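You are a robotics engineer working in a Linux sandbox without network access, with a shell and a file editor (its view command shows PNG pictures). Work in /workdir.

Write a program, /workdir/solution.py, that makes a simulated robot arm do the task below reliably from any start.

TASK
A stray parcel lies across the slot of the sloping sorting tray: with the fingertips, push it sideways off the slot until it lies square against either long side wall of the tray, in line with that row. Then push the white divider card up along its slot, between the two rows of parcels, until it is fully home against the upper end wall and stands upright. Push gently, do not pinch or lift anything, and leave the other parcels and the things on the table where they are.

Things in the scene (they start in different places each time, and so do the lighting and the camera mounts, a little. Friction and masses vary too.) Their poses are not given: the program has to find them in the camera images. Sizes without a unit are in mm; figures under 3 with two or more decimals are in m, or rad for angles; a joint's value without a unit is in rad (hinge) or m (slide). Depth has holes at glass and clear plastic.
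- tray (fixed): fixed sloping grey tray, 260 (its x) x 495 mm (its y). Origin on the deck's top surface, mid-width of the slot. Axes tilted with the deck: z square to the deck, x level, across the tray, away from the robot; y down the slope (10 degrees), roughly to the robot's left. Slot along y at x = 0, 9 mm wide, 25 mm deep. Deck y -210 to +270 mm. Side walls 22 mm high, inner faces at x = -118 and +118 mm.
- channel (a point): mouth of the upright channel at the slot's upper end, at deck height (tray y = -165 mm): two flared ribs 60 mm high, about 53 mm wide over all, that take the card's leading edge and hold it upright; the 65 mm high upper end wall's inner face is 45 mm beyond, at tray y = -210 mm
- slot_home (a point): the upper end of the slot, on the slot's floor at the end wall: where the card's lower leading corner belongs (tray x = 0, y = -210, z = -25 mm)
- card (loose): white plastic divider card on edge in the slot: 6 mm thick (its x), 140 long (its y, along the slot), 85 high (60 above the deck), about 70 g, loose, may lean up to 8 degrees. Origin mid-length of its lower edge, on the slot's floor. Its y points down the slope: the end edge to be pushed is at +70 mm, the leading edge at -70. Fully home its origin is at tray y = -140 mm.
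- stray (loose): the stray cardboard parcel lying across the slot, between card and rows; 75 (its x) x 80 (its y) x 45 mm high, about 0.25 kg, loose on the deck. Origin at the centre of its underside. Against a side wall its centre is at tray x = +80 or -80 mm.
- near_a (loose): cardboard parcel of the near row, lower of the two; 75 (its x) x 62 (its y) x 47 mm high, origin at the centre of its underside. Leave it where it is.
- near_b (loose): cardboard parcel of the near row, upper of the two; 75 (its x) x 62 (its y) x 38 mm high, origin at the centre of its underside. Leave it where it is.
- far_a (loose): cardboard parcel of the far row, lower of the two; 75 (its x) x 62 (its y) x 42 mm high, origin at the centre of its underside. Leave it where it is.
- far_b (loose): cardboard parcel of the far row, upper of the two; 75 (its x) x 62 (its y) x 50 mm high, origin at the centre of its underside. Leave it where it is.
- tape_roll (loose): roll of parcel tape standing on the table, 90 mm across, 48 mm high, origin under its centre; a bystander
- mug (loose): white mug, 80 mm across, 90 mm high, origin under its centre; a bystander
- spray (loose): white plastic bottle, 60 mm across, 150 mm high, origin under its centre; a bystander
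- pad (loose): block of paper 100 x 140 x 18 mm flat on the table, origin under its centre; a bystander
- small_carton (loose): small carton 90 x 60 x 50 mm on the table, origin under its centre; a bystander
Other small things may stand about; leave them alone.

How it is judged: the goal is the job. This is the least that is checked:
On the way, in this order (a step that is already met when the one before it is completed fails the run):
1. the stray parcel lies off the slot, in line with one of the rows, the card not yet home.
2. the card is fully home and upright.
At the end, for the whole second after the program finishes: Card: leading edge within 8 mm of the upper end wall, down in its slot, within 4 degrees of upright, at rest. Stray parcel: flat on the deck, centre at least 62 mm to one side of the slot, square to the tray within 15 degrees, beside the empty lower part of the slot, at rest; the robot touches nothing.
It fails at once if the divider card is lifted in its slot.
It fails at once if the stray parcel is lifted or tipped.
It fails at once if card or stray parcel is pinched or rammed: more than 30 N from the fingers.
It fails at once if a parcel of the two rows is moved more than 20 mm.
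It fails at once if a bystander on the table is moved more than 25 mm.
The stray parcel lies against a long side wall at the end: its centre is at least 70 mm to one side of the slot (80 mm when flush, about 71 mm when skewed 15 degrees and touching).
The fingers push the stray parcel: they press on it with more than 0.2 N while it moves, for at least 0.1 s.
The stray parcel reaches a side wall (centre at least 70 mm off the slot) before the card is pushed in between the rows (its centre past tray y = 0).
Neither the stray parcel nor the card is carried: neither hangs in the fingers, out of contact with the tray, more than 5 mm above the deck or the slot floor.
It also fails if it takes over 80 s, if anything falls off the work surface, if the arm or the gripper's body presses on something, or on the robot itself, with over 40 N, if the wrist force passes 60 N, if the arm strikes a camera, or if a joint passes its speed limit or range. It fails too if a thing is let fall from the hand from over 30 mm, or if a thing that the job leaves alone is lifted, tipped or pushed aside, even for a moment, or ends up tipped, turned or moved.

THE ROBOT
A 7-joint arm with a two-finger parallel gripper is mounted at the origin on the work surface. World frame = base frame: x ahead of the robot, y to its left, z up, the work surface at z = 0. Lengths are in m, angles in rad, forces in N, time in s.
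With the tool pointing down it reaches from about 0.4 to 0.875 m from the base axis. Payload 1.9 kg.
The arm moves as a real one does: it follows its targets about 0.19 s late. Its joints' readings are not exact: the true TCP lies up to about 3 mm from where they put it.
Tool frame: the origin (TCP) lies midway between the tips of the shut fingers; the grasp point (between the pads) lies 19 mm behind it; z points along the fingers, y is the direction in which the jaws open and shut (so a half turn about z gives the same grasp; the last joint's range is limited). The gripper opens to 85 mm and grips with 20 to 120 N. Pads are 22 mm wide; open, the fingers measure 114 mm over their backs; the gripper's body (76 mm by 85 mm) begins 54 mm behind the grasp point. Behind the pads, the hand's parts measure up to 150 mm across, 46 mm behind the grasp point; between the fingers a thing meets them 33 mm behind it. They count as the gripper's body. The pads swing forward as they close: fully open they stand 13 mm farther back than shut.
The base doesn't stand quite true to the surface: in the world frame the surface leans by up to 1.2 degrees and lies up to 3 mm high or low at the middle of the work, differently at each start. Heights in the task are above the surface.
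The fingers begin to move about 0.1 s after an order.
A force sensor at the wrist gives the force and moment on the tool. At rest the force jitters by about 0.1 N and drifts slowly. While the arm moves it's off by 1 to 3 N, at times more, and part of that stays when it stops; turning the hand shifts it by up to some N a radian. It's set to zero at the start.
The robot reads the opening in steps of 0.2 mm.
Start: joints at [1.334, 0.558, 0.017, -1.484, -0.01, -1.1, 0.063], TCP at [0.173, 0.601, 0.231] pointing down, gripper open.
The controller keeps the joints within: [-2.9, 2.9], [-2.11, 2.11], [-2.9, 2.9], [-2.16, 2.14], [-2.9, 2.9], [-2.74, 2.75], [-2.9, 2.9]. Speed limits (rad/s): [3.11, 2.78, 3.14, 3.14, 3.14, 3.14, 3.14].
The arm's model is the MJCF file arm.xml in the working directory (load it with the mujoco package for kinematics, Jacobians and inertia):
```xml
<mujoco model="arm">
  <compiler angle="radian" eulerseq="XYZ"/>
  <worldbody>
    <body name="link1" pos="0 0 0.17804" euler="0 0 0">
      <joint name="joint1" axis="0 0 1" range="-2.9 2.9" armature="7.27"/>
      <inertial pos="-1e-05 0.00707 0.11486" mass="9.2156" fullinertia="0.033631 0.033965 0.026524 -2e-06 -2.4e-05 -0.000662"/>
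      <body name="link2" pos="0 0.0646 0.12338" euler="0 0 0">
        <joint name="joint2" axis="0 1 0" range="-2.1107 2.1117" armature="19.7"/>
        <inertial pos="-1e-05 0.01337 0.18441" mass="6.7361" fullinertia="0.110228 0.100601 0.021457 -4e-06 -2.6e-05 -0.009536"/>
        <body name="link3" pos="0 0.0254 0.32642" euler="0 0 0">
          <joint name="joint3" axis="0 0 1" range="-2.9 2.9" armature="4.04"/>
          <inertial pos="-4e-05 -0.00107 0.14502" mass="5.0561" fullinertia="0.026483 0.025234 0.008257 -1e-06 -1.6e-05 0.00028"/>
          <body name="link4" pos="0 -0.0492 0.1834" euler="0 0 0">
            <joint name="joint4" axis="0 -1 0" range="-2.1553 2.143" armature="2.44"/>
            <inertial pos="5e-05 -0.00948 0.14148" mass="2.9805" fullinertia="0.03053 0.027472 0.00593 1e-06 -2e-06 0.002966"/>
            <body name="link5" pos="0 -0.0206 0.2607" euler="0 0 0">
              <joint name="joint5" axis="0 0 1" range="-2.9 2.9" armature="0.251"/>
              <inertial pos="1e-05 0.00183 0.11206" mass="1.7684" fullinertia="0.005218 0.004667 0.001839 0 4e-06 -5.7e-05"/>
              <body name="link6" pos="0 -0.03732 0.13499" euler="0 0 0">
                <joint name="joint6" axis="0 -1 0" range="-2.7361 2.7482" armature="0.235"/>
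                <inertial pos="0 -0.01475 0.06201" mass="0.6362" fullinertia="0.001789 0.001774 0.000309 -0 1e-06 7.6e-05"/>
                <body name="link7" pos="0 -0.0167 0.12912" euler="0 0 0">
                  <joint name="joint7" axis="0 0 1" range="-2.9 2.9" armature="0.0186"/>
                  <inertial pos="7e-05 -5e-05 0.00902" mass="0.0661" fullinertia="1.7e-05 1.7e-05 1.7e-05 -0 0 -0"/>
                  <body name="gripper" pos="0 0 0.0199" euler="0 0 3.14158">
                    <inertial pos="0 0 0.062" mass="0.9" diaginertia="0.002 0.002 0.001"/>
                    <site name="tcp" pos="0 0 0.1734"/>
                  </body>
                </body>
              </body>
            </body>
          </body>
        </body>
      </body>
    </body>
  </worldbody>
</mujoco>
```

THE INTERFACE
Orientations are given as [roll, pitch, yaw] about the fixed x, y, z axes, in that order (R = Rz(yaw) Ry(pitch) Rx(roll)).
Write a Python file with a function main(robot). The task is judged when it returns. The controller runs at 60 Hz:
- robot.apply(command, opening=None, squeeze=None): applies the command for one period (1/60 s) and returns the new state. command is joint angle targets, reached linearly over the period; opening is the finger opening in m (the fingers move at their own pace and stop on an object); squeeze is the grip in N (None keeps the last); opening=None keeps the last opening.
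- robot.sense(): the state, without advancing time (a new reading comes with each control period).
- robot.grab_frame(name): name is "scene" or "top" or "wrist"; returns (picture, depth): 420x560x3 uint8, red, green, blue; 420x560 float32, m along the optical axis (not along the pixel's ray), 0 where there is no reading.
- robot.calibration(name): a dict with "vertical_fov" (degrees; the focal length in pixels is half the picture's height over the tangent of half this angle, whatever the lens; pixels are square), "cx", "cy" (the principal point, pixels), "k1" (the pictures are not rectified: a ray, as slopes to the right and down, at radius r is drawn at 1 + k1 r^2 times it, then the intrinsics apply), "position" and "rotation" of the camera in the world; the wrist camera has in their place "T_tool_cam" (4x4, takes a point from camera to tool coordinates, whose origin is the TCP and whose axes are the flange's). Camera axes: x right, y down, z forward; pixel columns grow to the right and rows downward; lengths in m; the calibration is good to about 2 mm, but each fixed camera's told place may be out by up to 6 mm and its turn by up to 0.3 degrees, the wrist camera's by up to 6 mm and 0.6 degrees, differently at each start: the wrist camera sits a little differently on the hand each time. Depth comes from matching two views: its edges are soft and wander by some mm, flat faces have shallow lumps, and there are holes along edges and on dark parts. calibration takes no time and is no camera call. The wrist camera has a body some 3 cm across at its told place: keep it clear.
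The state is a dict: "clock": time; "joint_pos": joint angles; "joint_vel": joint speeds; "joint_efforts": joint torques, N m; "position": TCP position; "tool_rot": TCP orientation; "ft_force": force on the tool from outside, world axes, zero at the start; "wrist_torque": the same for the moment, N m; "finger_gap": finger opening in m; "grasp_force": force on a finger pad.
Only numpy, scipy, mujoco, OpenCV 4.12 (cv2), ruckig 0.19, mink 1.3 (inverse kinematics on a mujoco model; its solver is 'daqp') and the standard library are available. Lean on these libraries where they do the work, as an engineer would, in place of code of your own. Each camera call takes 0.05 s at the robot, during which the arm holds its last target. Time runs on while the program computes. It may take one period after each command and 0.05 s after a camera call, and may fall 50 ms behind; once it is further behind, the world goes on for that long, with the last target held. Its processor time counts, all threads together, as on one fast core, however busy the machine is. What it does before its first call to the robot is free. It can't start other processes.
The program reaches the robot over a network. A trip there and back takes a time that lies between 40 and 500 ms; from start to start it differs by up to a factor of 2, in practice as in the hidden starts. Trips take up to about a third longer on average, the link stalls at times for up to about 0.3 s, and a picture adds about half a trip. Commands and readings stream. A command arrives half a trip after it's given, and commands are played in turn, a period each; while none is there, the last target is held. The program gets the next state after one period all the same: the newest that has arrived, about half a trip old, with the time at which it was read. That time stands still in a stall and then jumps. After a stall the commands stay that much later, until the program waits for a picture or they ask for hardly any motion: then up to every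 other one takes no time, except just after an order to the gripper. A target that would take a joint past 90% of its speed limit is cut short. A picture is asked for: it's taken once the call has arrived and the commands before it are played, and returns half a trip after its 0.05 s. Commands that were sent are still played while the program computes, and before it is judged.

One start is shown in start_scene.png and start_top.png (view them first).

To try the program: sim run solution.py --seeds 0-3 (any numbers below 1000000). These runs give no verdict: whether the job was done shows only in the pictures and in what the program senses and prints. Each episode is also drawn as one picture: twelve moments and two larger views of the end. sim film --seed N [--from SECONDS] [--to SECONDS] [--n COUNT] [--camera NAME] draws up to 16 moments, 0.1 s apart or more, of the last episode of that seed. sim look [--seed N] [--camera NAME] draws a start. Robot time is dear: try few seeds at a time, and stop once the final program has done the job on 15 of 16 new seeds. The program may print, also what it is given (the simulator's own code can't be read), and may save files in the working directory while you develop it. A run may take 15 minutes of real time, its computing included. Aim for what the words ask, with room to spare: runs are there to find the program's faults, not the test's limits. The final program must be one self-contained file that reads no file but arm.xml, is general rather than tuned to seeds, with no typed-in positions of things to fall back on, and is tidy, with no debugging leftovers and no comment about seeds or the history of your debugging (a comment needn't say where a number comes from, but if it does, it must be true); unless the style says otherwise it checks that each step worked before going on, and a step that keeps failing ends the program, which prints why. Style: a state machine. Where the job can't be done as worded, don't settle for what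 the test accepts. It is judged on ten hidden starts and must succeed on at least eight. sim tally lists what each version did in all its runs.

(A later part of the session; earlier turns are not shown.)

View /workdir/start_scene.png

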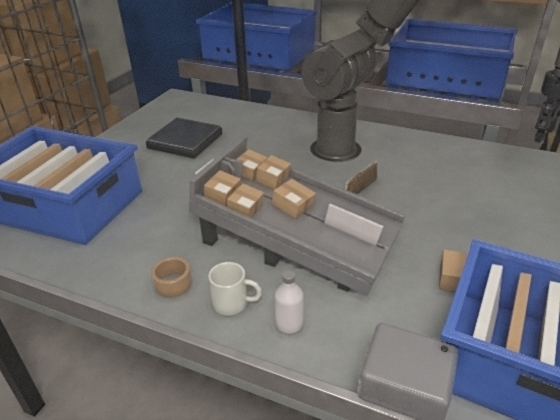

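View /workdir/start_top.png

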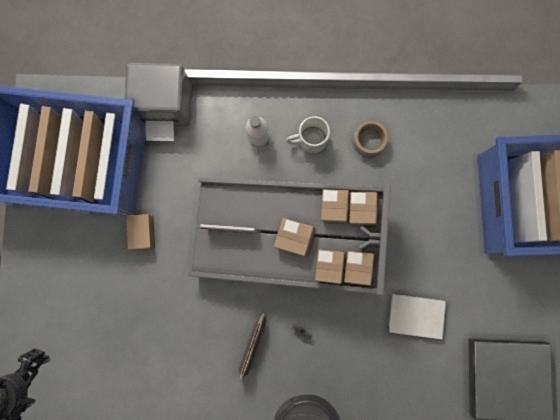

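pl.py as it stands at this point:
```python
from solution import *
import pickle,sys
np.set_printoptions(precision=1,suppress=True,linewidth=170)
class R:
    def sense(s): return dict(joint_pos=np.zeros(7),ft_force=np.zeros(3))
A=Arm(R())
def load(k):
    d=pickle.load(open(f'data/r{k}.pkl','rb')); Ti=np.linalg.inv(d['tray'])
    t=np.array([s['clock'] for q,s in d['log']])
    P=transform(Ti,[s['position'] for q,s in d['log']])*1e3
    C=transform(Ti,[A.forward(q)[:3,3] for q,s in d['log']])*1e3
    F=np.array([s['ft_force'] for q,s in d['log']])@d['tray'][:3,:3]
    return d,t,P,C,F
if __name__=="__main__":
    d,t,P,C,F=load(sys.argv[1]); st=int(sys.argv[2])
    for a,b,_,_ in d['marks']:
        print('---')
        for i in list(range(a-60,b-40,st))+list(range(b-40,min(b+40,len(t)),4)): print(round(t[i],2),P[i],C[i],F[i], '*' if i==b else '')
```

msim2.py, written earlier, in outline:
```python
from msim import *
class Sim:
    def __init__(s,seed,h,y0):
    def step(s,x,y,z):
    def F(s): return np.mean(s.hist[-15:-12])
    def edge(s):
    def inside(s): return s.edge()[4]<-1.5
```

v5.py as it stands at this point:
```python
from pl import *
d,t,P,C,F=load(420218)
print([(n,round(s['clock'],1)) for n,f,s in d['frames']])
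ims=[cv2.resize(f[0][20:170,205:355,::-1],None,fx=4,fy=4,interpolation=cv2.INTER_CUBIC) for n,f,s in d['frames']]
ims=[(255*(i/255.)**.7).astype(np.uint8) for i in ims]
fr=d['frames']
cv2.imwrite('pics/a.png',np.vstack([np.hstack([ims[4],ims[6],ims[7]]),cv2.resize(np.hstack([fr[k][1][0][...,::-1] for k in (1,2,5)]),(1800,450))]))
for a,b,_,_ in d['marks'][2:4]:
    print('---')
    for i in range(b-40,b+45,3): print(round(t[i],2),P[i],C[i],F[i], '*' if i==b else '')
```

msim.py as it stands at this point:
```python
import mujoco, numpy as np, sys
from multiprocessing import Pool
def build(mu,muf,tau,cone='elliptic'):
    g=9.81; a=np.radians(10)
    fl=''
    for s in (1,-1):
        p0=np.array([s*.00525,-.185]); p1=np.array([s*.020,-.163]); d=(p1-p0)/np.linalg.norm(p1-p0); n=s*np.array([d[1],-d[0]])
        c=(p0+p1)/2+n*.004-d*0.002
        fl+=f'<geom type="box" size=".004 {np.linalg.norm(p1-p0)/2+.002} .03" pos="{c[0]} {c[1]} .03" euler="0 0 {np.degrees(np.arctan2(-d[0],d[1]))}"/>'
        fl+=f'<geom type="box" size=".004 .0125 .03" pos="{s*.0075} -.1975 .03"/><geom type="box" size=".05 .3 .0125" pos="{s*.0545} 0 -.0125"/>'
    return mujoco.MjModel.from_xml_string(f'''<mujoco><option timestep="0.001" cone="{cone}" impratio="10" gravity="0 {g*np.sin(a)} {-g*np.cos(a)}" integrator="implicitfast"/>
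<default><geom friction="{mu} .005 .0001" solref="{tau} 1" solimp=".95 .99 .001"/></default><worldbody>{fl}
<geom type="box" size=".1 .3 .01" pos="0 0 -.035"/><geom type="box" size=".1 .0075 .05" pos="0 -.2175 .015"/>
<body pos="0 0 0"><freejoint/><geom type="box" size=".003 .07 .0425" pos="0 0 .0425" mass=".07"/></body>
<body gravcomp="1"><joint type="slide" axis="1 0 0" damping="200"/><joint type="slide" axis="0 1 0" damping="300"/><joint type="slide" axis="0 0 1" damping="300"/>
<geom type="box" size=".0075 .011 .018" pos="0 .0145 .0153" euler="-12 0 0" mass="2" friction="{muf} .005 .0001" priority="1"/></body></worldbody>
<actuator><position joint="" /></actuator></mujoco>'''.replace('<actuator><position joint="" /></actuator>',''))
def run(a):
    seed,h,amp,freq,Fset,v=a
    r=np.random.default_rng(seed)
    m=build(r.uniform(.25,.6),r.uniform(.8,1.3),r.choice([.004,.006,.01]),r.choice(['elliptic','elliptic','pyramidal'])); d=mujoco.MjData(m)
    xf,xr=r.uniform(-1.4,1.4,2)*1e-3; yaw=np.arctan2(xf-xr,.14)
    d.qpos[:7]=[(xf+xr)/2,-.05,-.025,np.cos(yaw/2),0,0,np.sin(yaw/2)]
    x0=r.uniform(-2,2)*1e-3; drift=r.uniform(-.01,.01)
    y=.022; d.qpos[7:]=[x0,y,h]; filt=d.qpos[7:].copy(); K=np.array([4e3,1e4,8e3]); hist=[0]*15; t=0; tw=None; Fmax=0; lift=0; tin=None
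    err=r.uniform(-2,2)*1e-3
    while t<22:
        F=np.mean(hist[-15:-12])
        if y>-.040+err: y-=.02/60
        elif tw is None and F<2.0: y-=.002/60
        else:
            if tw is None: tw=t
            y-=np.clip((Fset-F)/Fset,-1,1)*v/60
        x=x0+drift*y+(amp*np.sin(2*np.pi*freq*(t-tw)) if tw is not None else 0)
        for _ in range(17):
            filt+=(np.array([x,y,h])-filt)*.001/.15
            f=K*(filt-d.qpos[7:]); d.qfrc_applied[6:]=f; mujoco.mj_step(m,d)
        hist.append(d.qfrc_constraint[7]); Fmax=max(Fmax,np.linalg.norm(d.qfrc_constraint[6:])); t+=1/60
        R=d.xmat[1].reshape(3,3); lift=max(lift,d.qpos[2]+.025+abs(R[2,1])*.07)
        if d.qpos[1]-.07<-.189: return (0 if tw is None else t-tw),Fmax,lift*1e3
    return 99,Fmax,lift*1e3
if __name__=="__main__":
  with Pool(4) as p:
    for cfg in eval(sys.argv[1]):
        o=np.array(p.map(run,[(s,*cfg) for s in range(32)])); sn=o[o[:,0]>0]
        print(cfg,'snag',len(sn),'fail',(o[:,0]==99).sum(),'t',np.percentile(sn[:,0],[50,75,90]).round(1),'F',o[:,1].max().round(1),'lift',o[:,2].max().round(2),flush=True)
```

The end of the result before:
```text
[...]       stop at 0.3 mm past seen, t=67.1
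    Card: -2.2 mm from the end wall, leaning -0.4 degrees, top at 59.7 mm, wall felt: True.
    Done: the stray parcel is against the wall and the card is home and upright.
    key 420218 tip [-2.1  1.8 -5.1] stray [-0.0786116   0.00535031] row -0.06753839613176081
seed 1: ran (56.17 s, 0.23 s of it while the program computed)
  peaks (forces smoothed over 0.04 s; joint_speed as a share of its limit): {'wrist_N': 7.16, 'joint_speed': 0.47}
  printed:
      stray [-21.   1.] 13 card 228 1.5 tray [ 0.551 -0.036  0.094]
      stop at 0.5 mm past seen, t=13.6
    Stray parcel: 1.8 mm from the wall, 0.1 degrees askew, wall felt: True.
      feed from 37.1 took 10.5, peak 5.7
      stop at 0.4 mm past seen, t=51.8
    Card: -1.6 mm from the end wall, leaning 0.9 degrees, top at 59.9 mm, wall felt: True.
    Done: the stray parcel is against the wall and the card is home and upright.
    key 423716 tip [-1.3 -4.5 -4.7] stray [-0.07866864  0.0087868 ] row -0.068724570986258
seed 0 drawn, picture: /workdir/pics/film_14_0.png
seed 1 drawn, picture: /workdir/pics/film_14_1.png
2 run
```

```bash
cd /workdir; cat > plot.py <<'E'
from pl import *
def panel(t,ys,cols,lo,hi,name,step):
    W,H=1700,210; im=np.full((H,W,3),255,np.uint8)
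    X=lambda v:((v-t[0])/(t[-1]-t[0])*(W-1)).astype(int); Y=lambda v:((hi-v)/(hi-lo)*(H-1)).astype(int)
    for g in np.arange(np.ceil(lo/step)*step,hi,step):
        y=int(Y(np.array(g))); cv2.line(im,(0,y),(W,y),(225,225,225)); cv2.putText(im,'%g'%g,(2,y),0,.4,(0,0,0))
    for g in np.arange(np.ceil(t[0]),t[-1]):
        x=int(X(np.array(g))); cv2.line(im,(x,0),(x,H),(225,225,225)); cv2.putText(im,'%g'%g,(x,H-3),0,.4,(0,0,0))
    for y,c in zip(ys,cols): cv2.polylines(im,[np.c_[X(t),Y(y)].astype(np.int32)],False,c,1,cv2.LINE_AA)
    cv2.putText(im,name,(40,14),0,.5,(0,0,0)); im[-1]=0; return im
out=[]
for k,a,b in eval(sys.argv[1]):
    d,t,P,C,F=load(k); m=(t>a)&(t<b); t,P,C,F=t[m],P[m],C[m],F[m]; cc=[(255,0,0),(0,0,255),(0,150,0)]
    out+=[panel(t,[P[:,0],C[:,0],P[:,2]-48],cc,-11,11,f'{k} x, cmd x, z-48',2),panel(t,[P[:,1],C[:,1]],cc,-46,-28,'y',2),panel(t,(F-F[:30].mean(0)).T,cc,-5,11,'F xyz',2)]
cv2.imwrite('pics/a.png',np.vstack(out))
E
python plot.py "[(420218,33.5,56.5),(423716,31,53)]"
```

View /workdir/pics/a.png

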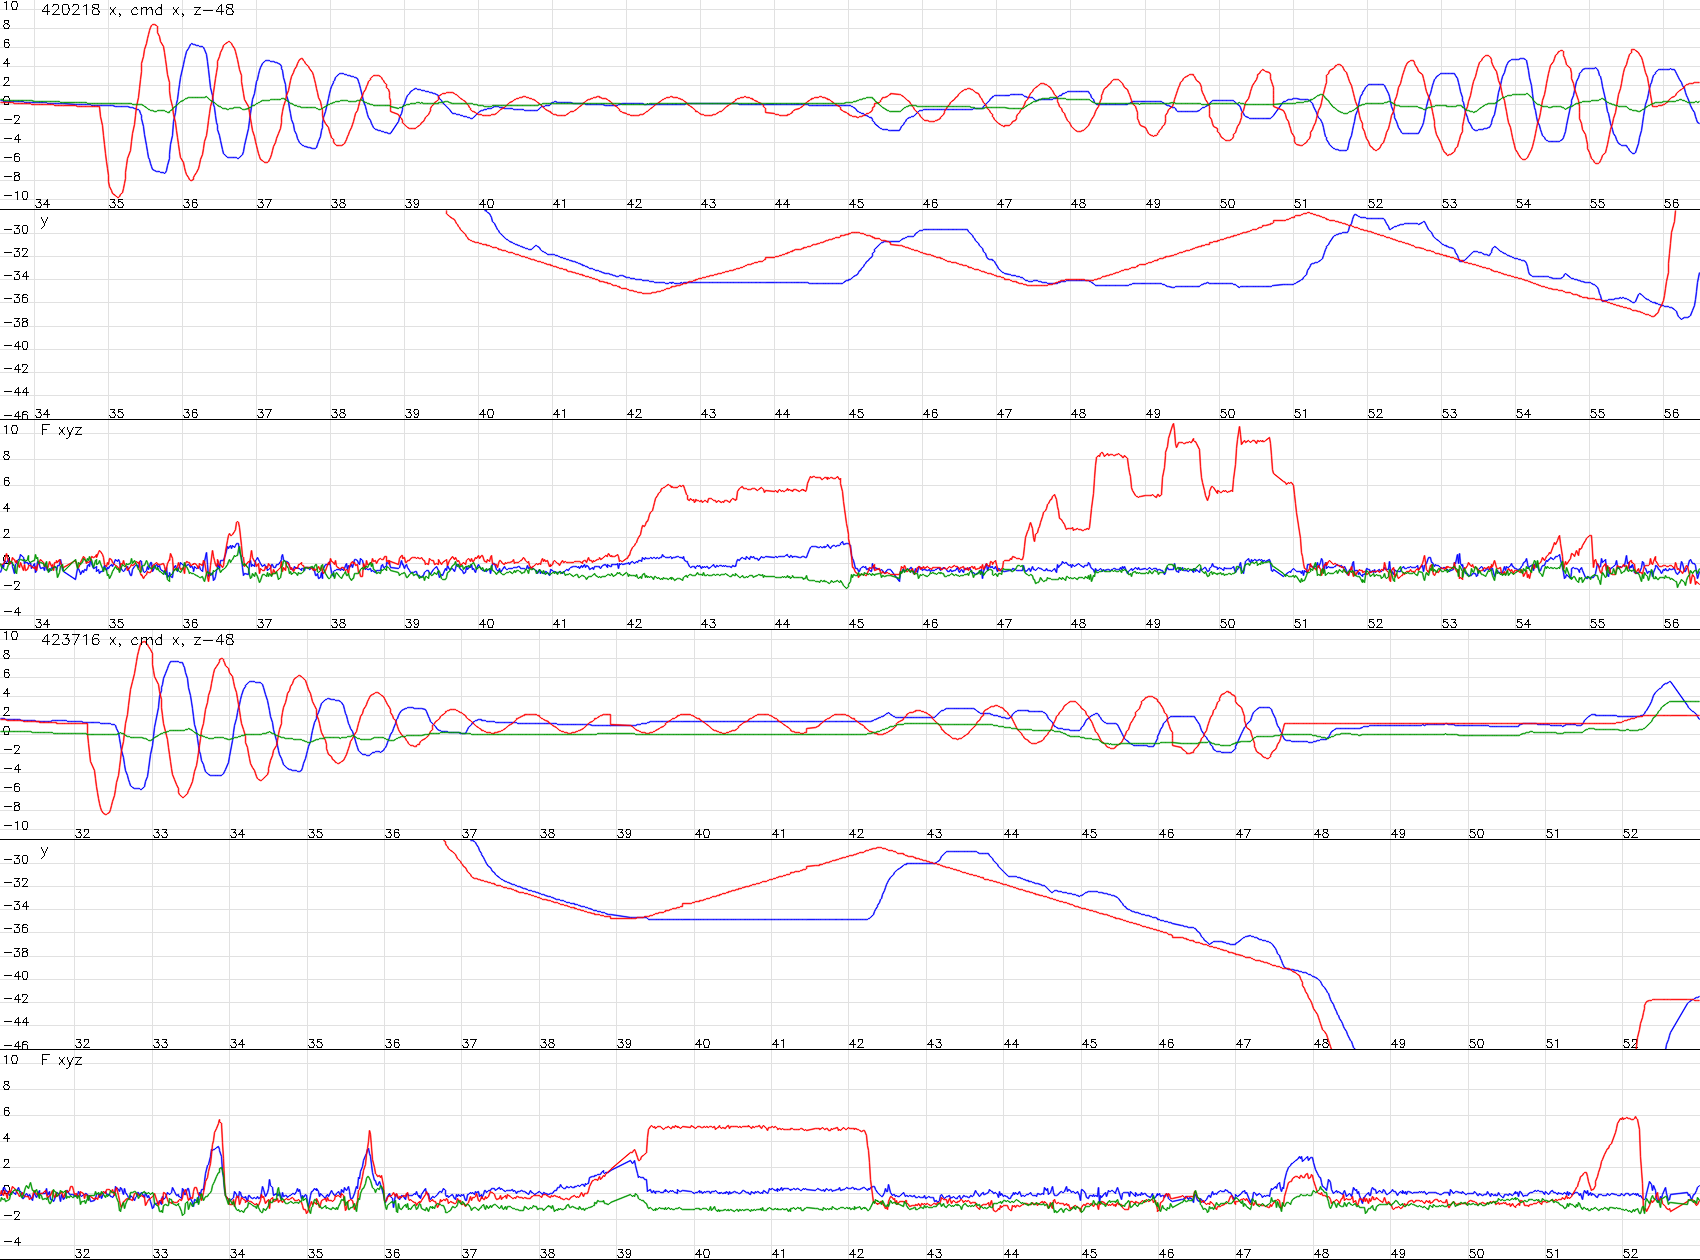

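```bash
cd /workdir; cat > v7.py <<'E'
from plot import panel
from pl import *
out=[]
for k,a,b in [(420218,33.5,56.5),(423716,31,53)]:
    d,t,P,C,F=load(k); m=(t>a)&(t<b)
    Q=np.array([q for q,s in d['log']])[m]*1e3; S=np.array([s['joint_pos'] for q,s in d['log']])[m]*1e3; t=t[m]
    print(Q[0]/1e3)
    for j in (4,5):
        k0=np.convolve(np.pad(Q[:,j],30,'edge'),np.ones(61)/61,'valid')*0+Q[400,j]
        out.append(panel(t,[S[:,j]-k0,Q[:,j]-k0],[(255,0,0),(0,0,255)],-35,35,f'q{j+1}',10))
    out.append(panel(t[:-6],[(P[m][:-6,1]-P[m][6:,1])*10],[(255,0,0)],-15,40,'forward speed',10))
cv2.imwrite('pics/a.png',np.vstack(out))
E
sed -i 's/^out=\[\]$/out=[]\nif len(sys.argv)<2: sys.argv.append("[]")/; s/^cv2.imwrite/if out: cv2.imwrite/' plot.py; python v7.py
```

View /workdir/pics/a.png

```text
[ 0.3  0.6 -0.  -1.8 -0.4 -1.   2.3]
[ 0.3  0.6 -0.  -1.9 -0.5 -0.8  2.1]
```

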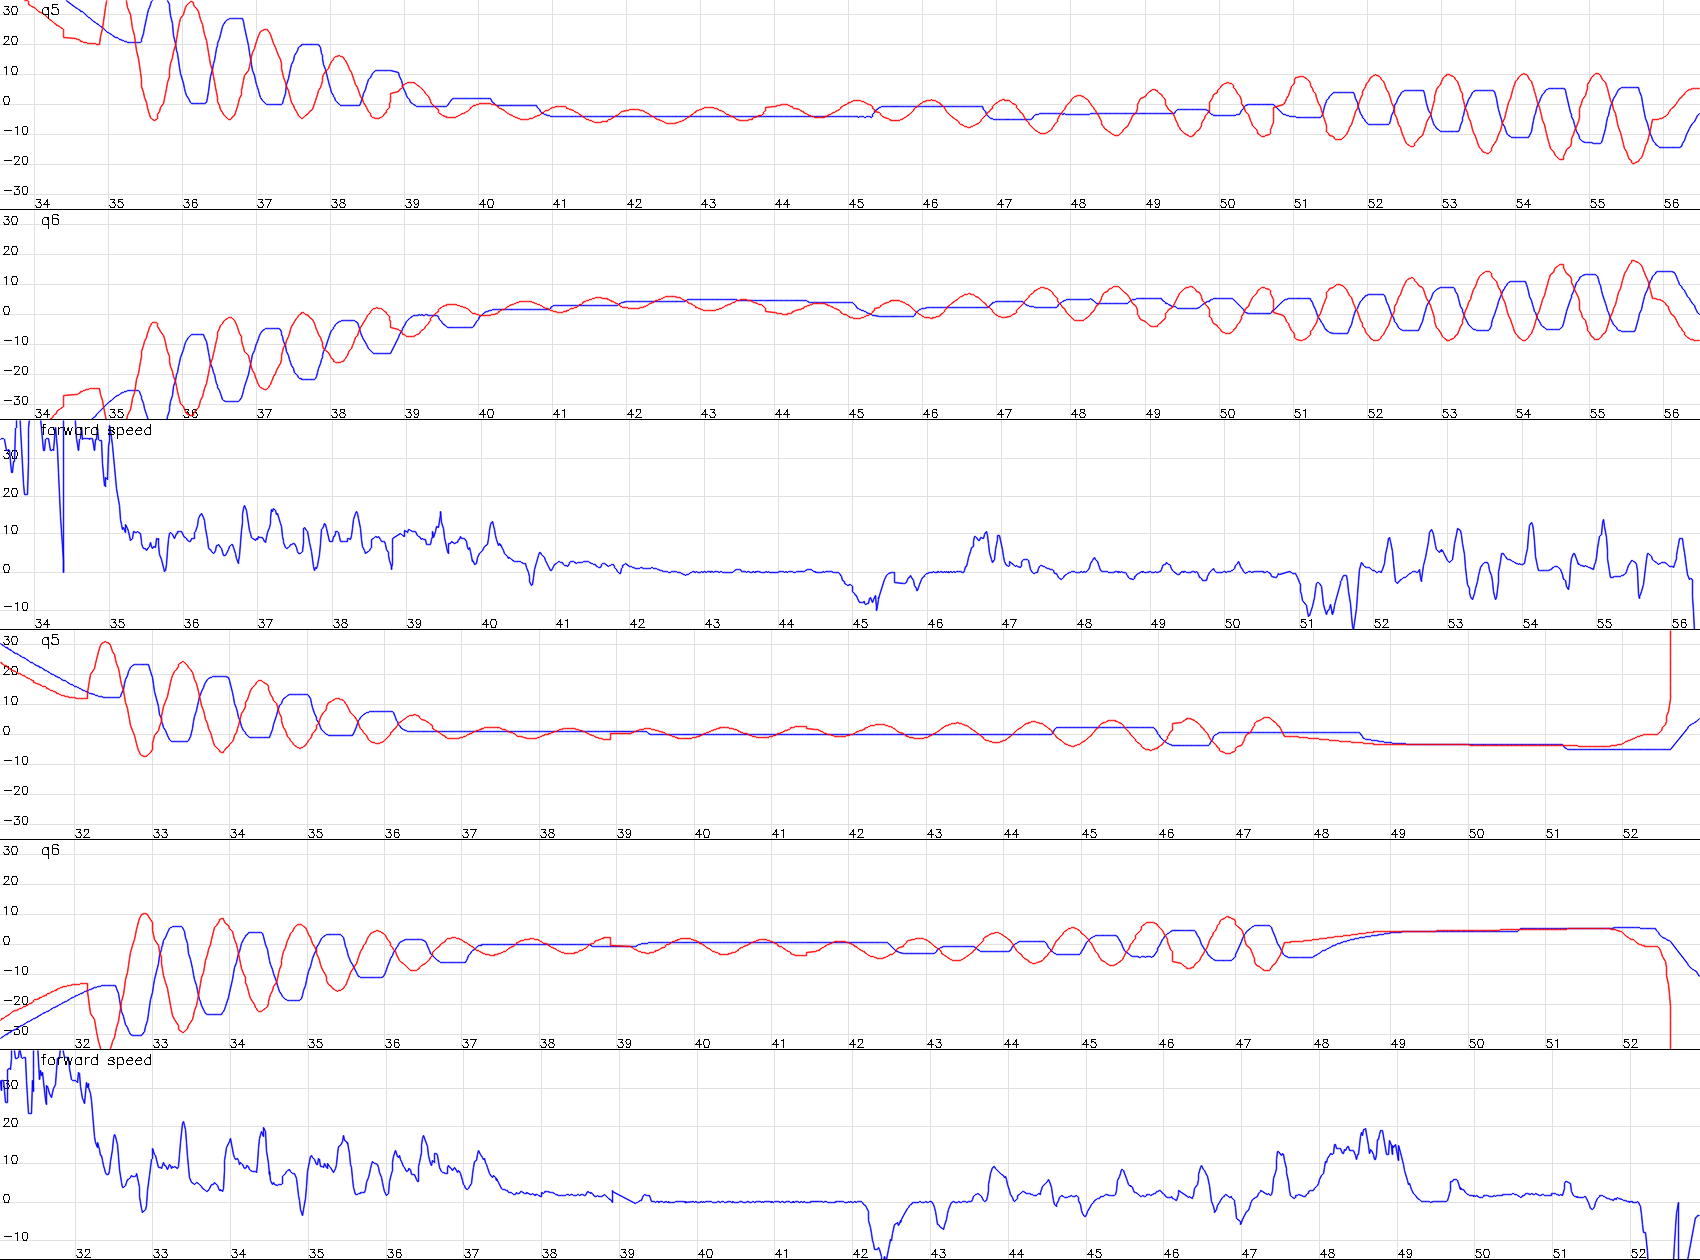

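```bash
cd /workdir; cat > msim4.py <<'E'
from msim import *
from msim2 import Sim
class Sim2(Sim):
    def __init__(s,seed,h,y0):
        super().__init__(seed,h,y0); r=s.r
        s.bl=np.array([r.uniform(.9,1.7),0,r.uniform(.9,1.7)])*1e-3; s.f3=None; s.wob=r.uniform(-.5,.5); s.K=np.array([r.uniform(2e3,4e3),r.uniform(5e3,10e3),8e3]); s.delay=r.integers(8,18)
    def step(s,x,y,give,z,xe=0):
        d=s.d; g=np.array([x,y,give])
        if s.f3 is None: s.f3=g.copy(); s.p3=g.copy()
        for _ in range(10):
            s.f3+=(g-s.f3)/600/.1
            s.p3=np.clip(s.p3,s.f3-s.bl,s.f3+s.bl); s.p3+=(s.f3-s.p3)/600/3; s.p3[1]=s.f3[1]
            tgt=np.array([s.p3[0]+s.x0+xe,s.p3[1]+s.p3[2]-.045+s.err+s.wob*(s.f3[0]-s.p3[0]),z-.2*s.p3[2]+s.cy*s.p3[0]])
            d.qfrc_applied[6:]=s.K*(tgt-d.qpos[7:]); mujoco.mj_step(s.m,d)
        s.hist.append(d.qfrc_constraint[7]); s.Fmax=max(s.Fmax,np.linalg.norm(d.qfrc_constraint[6:])); s.t+=1/60
        R=d.xmat[1].reshape(3,3); s.lift=max(s.lift,d.qpos[2]+.025+abs(R[2,1])*.07)
def full(a):
    seed,c=a; c={**dict(A0=.009,A1=.0022,n=5,d0=.055,d1=.003,pw=1.5,narrow=.0022,sched=[.0022,.0035,.005,.007],Fset=2.5,rel=0,hold=0.0,f=1.0,vf=.003),**c}
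    h=.051; d0=c['d0']; S=Sim2(seed,h,d0+.1-.045+.002); xe=S.r.uniform(-2,2)*1e-3; S.hist=[0]*40
    for u in np.linspace(0,1,170): S.step(0,d0+.1*(1-u),0,h+.001*(1-u),xe*u)
    N=int(c['n']/c['f']*60); y=d0
    for i in range(N):
        u=i/N; y=c['d1']+(d0-c['d1'])*((1-u)**c['pw']*.8+.2*(1-u))
        S.step((c['A0']+(c['A1']-c['A0'])*u)*np.sin(2*np.pi*c['n']*u),y,0,h,xe)
    Fsw=S.Fmax; t=0; give=0; k=0; mode='go'; tm=0; A=c['narrow']
    if c['rel']: mode='back'
    while t<22:
        F=np.mean(S.hist[-S.delay-3:-S.delay]); t+=1/60; tm+=1/60; goal=c['narrow']
        if mode=='go':
            if give>0: give-=c['vf']/60
            else: y-=c['vf']/60
            if F>c['Fset']: mode='hold'; tm=0; k+=1
        elif mode=='hold':
            goal=c['sched'][(k-1)%len(c['sched'])]
            if tm>=c['hold']: mode='back'; tm=0
        elif mode=='back':
            give+=.0055/.35/60
            if tm>=.35: mode='ret'; tm=0
        elif mode=='ret':
            give-=.003/.35/60
            if tm>=.35: mode='go'; tm=0
        if c['hold']==0: goal=c['sched'][k%len(c['sched'])]
        A+=np.clip(goal-A,-.02/60,.02/60)
        S.step(A*np.sin(2*np.pi*c['f']*t),y,give,h,xe)
        if S.inside(): break
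    return t if S.inside() else 99,S.lift*1e3,S.Fmax,k,Fsw
if __name__=="__main__":
  with Pool(4) as p:
    for cfg in eval(sys.argv[1]):
        o=np.array(p.map(full,[(s,cfg) for s in range(int(sys.argv[2]))]))
        print(cfg,'fail',np.flatnonzero(o[:,0]==99),'first',(o[:,3]==0).mean().round(2),'t',np.percentile(o[:,0],[50,75,90,95]).round(1),'lift',o[:,1].max().round(2),'F',np.percentile(o[:,2],[50,100]).round(1),'Fsway',o[:,4].max().round(1),flush=True)
E
time python msim4.py "[{},dict(hold=1.),dict(hold=.5),dict(hold=1.,rel=1),dict(hold=1.,A0=.0075),dict(hold=1.,A0=.0075,A1=.004,n=4),dict(hold=1.,A0=.011),dict(hold=1.,narrow=.0028),dict(hold=1.,narrow=0.0015),dict(hold=1.,pw=1),dict(hold=1.,d0=.04),dict(hold=1.,sched=[.003,.006,.0045]),dict(hold=1.,A0=0.,A1=0.,n=2)]" 80
```

```text
{} fail [14 31 36 40 74] first 0.51 t [ 2.2  4.6 13.1 99. ] lift 0.77 F [ 6.6 30.4] Fsway 21.7
{'hold': 1.0} fail [14 40 74] first 0.51 t [ 2.2  4.9  8.  19.7] lift 2.35 F [ 6.6 24.2] Fsway 21.7
{'hold': 0.5} fail [14 21 38 40 62] first 0.51 t [ 2.2  4.5 11.1 99. ] lift 3.58 F [ 6.6 23.7] Fsway 21.7
{'hold': 1.0, 'rel': 1} fail [14 37 40 59] first 0.52 t [ 3.7  6.6 11.5 20.7] lift 3.22 F [ 8.3 35.9] Fsway 21.7
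{'hold': 1.0, 'A0': 0.0075} fail [21 40 73 74] first 0.48 t [ 2.5  5.1 10.5 23.6] lift 0.76 F [ 8.  28.1] Fsway 17.9
{'hold': 1.0, 'A0': 0.0075, 'A1': 0.004, 'n': 4} fail [25 34 67 71 78] first 0.6 t [ 2.   4.7  8.  99. ] lift 0.58 F [ 6.5 25.3] Fsway 17.9
{'hold': 1.0, 'A0': 0.011} fail [] first 0.5 t [ 2.3  4.9  9.3 10.2] lift 0.94 F [ 8.5 32.3] Fsway 32.3
{'hold': 1.0, 'narrow': 0.0028} fail [ 9 14 21 23 40 68] first 0.36 t [ 4.5  5.5 13.8 99. ] lift 2.74 F [ 8.8 24. ] Fsway 21.7
{'hold': 1.0, 'narrow': 0.0015} fail [14 35 40 62] first 0.7 t [ 1.9  4.6  8.4 15.3] lift 2.77 F [ 6.2 25.2] Fsway 21.7
{'hold': 1.0, 'pw': 1} fail [14 40 62] first 0.46 t [ 4.1  5.1  7.7 10.8] lift 2.86 F [ 8.3 36.7] Fsway 36.7
{'hold': 1.0, 'd0': 0.04} fail [14 34 45 74] first 0.5 t [ 2.3  4.9  9.8 24.5] lift 2.45 F [ 7.7 29.1] Fsway 17.8
{'hold': 1.0, 'sched': [0.003, 0.006, 0.0045]} fail [ 9 14 21 40 62 74] first 0.51 t [ 2.2  4.8  9.4 99. ] lift 2.74 F [ 6.6 29. ] Fsway 21.7
{'hold': 1.0, 'A0': 0.0, 'A1': 0.0, 'n': 2} fail [ 0  9 18 25 27 30 46 52 64 65] first 0.31 t [ 5.  10.1 99.  99. ] lift 0.76 F [12.4 21.6] Fsway 17.9

real	4m57.454s
user	17m32.774s
sys	0m0.783s
```

```bash
cd /workdir; cat > cfg.txt <<'E'
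[{**dict(hold=1.,narrow=.0015,sched=[.0025,.0035,.0045,.0055],A1=.003),**c} for c in (
dict(n=3,d0=.09,pw=1.3,A0=.009),
dict(n=3,d0=.09,pw=1.3,A0=.0075),
dict(n=3,d0=.06,pw=1.0,A0=.008,A1=.004),
dict(n=2,d0=.06,pw=1.0,A0=.008,A1=.004),
dict(n=4,d0=.10,pw=1.0,A0=.0085,A1=.003,d1=.006),
dict(n=5,d0=.10,pw=1.3,A0=.0085,A1=.003,f=1.4),
dict(n=5,d0=.10,pw=1.3,A0=.0085,A1=.002),
dict(n=5,d0=.13,pw=1.3,A0=.009,A1=.002),
dict(n=5,d0=.10,pw=1.3,A0=.0085,A1=.002,narrow=0),
)]
E
time python msim4.py "$(cat cfg.txt)" 100 | sed 's/.*sched[^]]*\]//'
```

```text
, 'A1': 0.003, 'n': 3, 'd0': 0.09, 'pw': 1.3, 'A0': 0.009} fail [ 4 15 45] first 0.69 t [ 2.   4.6  9.4 11. ] lift 1.45 F [ 5.9 27.6] Fsway 26.3
, 'A1': 0.003, 'n': 3, 'd0': 0.09, 'pw': 1.3, 'A0': 0.0075} fail [28 40 91] first 0.73 t [ 1.8  4.6  9.8 11.8] lift 0.74 F [ 5.9 24.1] Fsway 17.8
, 'A1': 0.004, 'n': 3, 'd0': 0.06, 'pw': 1.0, 'A0': 0.008} fail [17 37 40 45 62 64 74] first 0.64 t [ 2.1  4.8 11.4 99. ] lift 2.2 F [ 6.5 27.8] Fsway 26.0
, 'A1': 0.004, 'n': 2, 'd0': 0.06, 'pw': 1.0, 'A0': 0.008} fail [23 36 45 89] first 0.66 t [ 2.1  4.7  9.5 13. ] lift 1.08 F [ 5.5 37.1] Fsway 37.1
, 'A1': 0.003, 'n': 4, 'd0': 0.1, 'pw': 1.0, 'A0': 0.0085, 'd1': 0.006} fail [ 7 21 28 31 45 62 65 69 74 91] first 0.53 t [ 3.2  7.7 20.  99. ] lift 4.92 F [ 7.  45.2] Fsway 45.2
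, 'A1': 0.003, 'n': 5, 'd0': 0.1, 'pw': 1.3, 'A0': 0.0085, 'f': 1.4} fail [ 4 33 57 69 76 90] first 0.58 t [ 2.   7.5 12.7 99. ] lift 1.92 F [ 6.7 30.8] Fsway 30.8
, 'A1': 0.002, 'n': 5, 'd0': 0.1, 'pw': 1.3, 'A0': 0.0085} fail [21 45 49 57 62 68 73 74 90] first 0.6 t [ 2.   6.8 13.4 99. ] lift 1.66 F [ 7.  29.3] Fsway 26.8
, 'A1': 0.002, 'n': 5, 'd0': 0.13, 'pw': 1.3, 'A0': 0.009} fail [ 4 10 21 45 49 73 76 90] first 0.54 t [ 2.1  6.8 10.5 99. ] lift 2.37 F [ 8.9 34.3] Fsway 34.3
, 'A1': 0.002, 'n': 5, 'd0': 0.1, 'pw': 1.3, 'A0': 0.0085} fail [57 62] first 0.54 t [ 2.1  6.8  9.9 10.4] lift 2.89 F [ 7.  26.8] Fsway 26.8

real	3m29.183s
user	12m20.024s
sys	0m0.689s
```

```bash
cd /workdir; python - <<'E'
s=open('msim.py').read()
s=s.replace('''<geom type="box" size=".0075 .011 .018" pos="0 .0145 .0153" euler="-12 0 0" mass="2" friction="{muf} .005 .0001" priority="1"/></body>''','''<body name="a" pos="0.00375 0 0"><geom type="box" size=".00375 .011 .018" pos="0 .0145 .0153" euler="-12 0 0" mass="1" friction="{muf} .005 .0001" priority="1"/></body><body name="b" pos="-0.00375 0 0"><geom type="box" size=".00375 .011 .018" pos="0 .0145 .0153" euler="-12 0 0" mass="1" friction="{muf} .005 .0001" priority="1"/></body></body>''').replace('<body name="a"','<body gravcomp="1" name="a"').replace('<body name="b"','<body gravcomp="1" name="b"')
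s=s.replace('<body gravcomp="1"><joint','<body gravcomp="1"><inertial pos="0 0 0" mass=".01" diaginertia="1e-4 1e-4 1e-4"/><joint')
open('msim.py','w').write(s)
E
cat > msim5.py <<'E'
from msim4 import *
def gap(S,g):
    S.m.body('a').pos[0]=.00375+g/2; S.m.body('b').pos[0]=-.00375-g/2
def full(a,verbose=False):
    seed,c=a; c={**dict(A0=.0115,A1=.0075,n=3,d=.010,g=.012,sc=.0005,narrow=.0,sched=[.0,.0022,.003,.004,.005],Fset=2.5,hold=1.0,f=1.0,vf=.003),**c}
    h=.051; d0=c['d']; S=Sim2(seed,h,d0+.1-.045+.002); xe=S.r.uniform(-2,2)*1e-3; S.hist=[0]*40
    for u in np.linspace(0,1,170): S.step(0,d0+.1*(1-u),0,h+.001*(1-u),xe*u)
    for u in np.linspace(0,1,40): S.step(0,d0+.006*min(1,2*u),0,h,xe)
    S.x0=0; xe=S.r.normal()*c['sc']; gap(S,.028)
    for u in np.linspace(0,1,60): S.step(0,d0+.006-.022*min(1,1.5*u),0,h,xe)
    for u in np.linspace(0,1,20): gap(S,.028+(c['g']-.028)*u); S.step(0,d0-.016,0,h,xe)
    if verbose: print(S.edge())
    N=int(c['n']/c['f']*60)
    for i in range(N):
        u=i/N; S.step((c['A0']+(c['A1']-c['A0'])*u)*np.sin(2*np.pi*c['n']*u),d0-.016,0,h,xe)
        if verbose and i%6==0: print(S.edge(),S.d.qpos[7]*1e3)
    for u in np.linspace(0,1,25): S.step(0,d0-.016,0,h,xe)
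    gap(S,.028)
    for u in np.linspace(0,1,50): S.step(0,d0-.016+.024*min(1,1.5*u),0,h,xe)
    gap(S,0); e=S.edge(); dr=S.r.normal()*.06
    y=d0+.008
    while y>.004: y-=.008/60; S.step(0,y,0,h,xe+dr*(y-d0))
    xe+=dr*(y-d0)
    Fsw=S.Fmax; t=0; give=0; k=0; mode='go'; tm=0; A=c['narrow']
    while t<18:
        F=np.mean(S.hist[-S.delay-3:-S.delay]); t+=1/60; tm+=1/60; goal=c['narrow']
        if mode=='go':
            if give>0: give-=c['vf']/60
            else: y-=c['vf']/60
            if F>c['Fset']: mode='hold'; tm=0; k+=1
        elif mode=='hold':
            goal=c['sched'][(k-1)%len(c['sched'])]
            if tm>=c['hold'] or goal==0: mode='back'; tm=0
        elif mode=='back':
            give+=.0055/.35/60
            if tm>=.35: mode='ret'; tm=0
        elif mode=='ret':
            give-=.003/.35/60
            if tm>=.35: mode='go'; tm=0
        A+=np.clip(goal-A,-.02/60,.02/60)
        S.step(A*np.sin(2*np.pi*c['f']*t),y,give,h,xe)
        if S.inside(): break
    return t if S.inside() else 99,S.lift*1e3,S.Fmax,k,Fsw,abs(e[1]),abs(e[2]),e[4]-S.err*1e3
if __name__=="__main__":
  with Pool(4) as p:
    for cfg in eval(sys.argv[1]):
        o=np.array(p.map(full,[(s,cfg) for s in range(int(sys.argv[2]))]))
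        print(cfg,'fail',np.flatnonzero(o[:,0]==99),'first',(o[:,3]==0).mean().round(2),'t',np.percentile(o[:,0],[50,75,90,95]).round(1),'lift',o[:,1].max().round(2),'F',np.percentile(o[:,2],[50,100]).round(1),'Fsway',o[:,4].max().round(1),'foot',np.percentile(o[:,5],[50,90,100]).round(2),'top',o[:,6].max().round(2),'d',np.percentile(o[:,7],[0,50,100]).round(1),flush=True)
E
time python msim5.py "[{},dict(sc=.001),dict(n=4),dict(n=4,A0=.012,A1=.0065),dict(n=2),dict(sched=[.0022,.003,.004,.005])]" 80
```

```text
{} fail [] first 0.88 t [2.  2.3 3.7 4.3] lift 0.37 F [ 4.7 18. ] Fsway 18.0 foot [0.15 0.33 0.49] top 0.49 d [12.1 12.4 13.4]
{'sc': 0.001} fail [ 5  7  9 15 60] first 0.65 t [ 2.2  4.3 12.1 99. ] lift 0.59 F [ 6.  19.8] Fsway 18.0 foot [0.27 0.76 1.5 ] top 7.86 d [12.1 12.4 13.5]
{'n': 4} fail [] first 0.85 t [2.1 2.3 3.7 4.2] lift 0.37 F [ 4.7 18. ] Fsway 18.0 foot [0.15 0.34 0.55] top 0.55 d [12.1 12.5 13.8]
{'n': 4, 'A0': 0.012, 'A1': 0.0065} fail [67] first 0.84 t [2.1 2.4 3.7 4.9] lift 0.38 F [ 4.9 18.1] Fsway 18.0 foot [0.19 0.4  0.57] top 0.57 d [12.1 12.5 14.2]
{'n': 2} fail [] first 0.88 t [2.  2.3 3.8 4.3] lift 0.38 F [ 4.4 18. ] Fsway 18.0 foot [0.17 0.41 0.69] top 0.69 d [12.  12.3 13.1]
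{'sched': [0.0022, 0.003, 0.004, 0.005]} fail [] first 0.88 t [1.9 2.3 2.5 4.9] lift 0.37 F [ 4.7 18. ] Fsway 18.0 foot [0.15 0.33 0.49] top 0.49 d [12.1 12.4 13.4]

real	2m13.699s
user	7m55.184s
sys	0m0.616s
```

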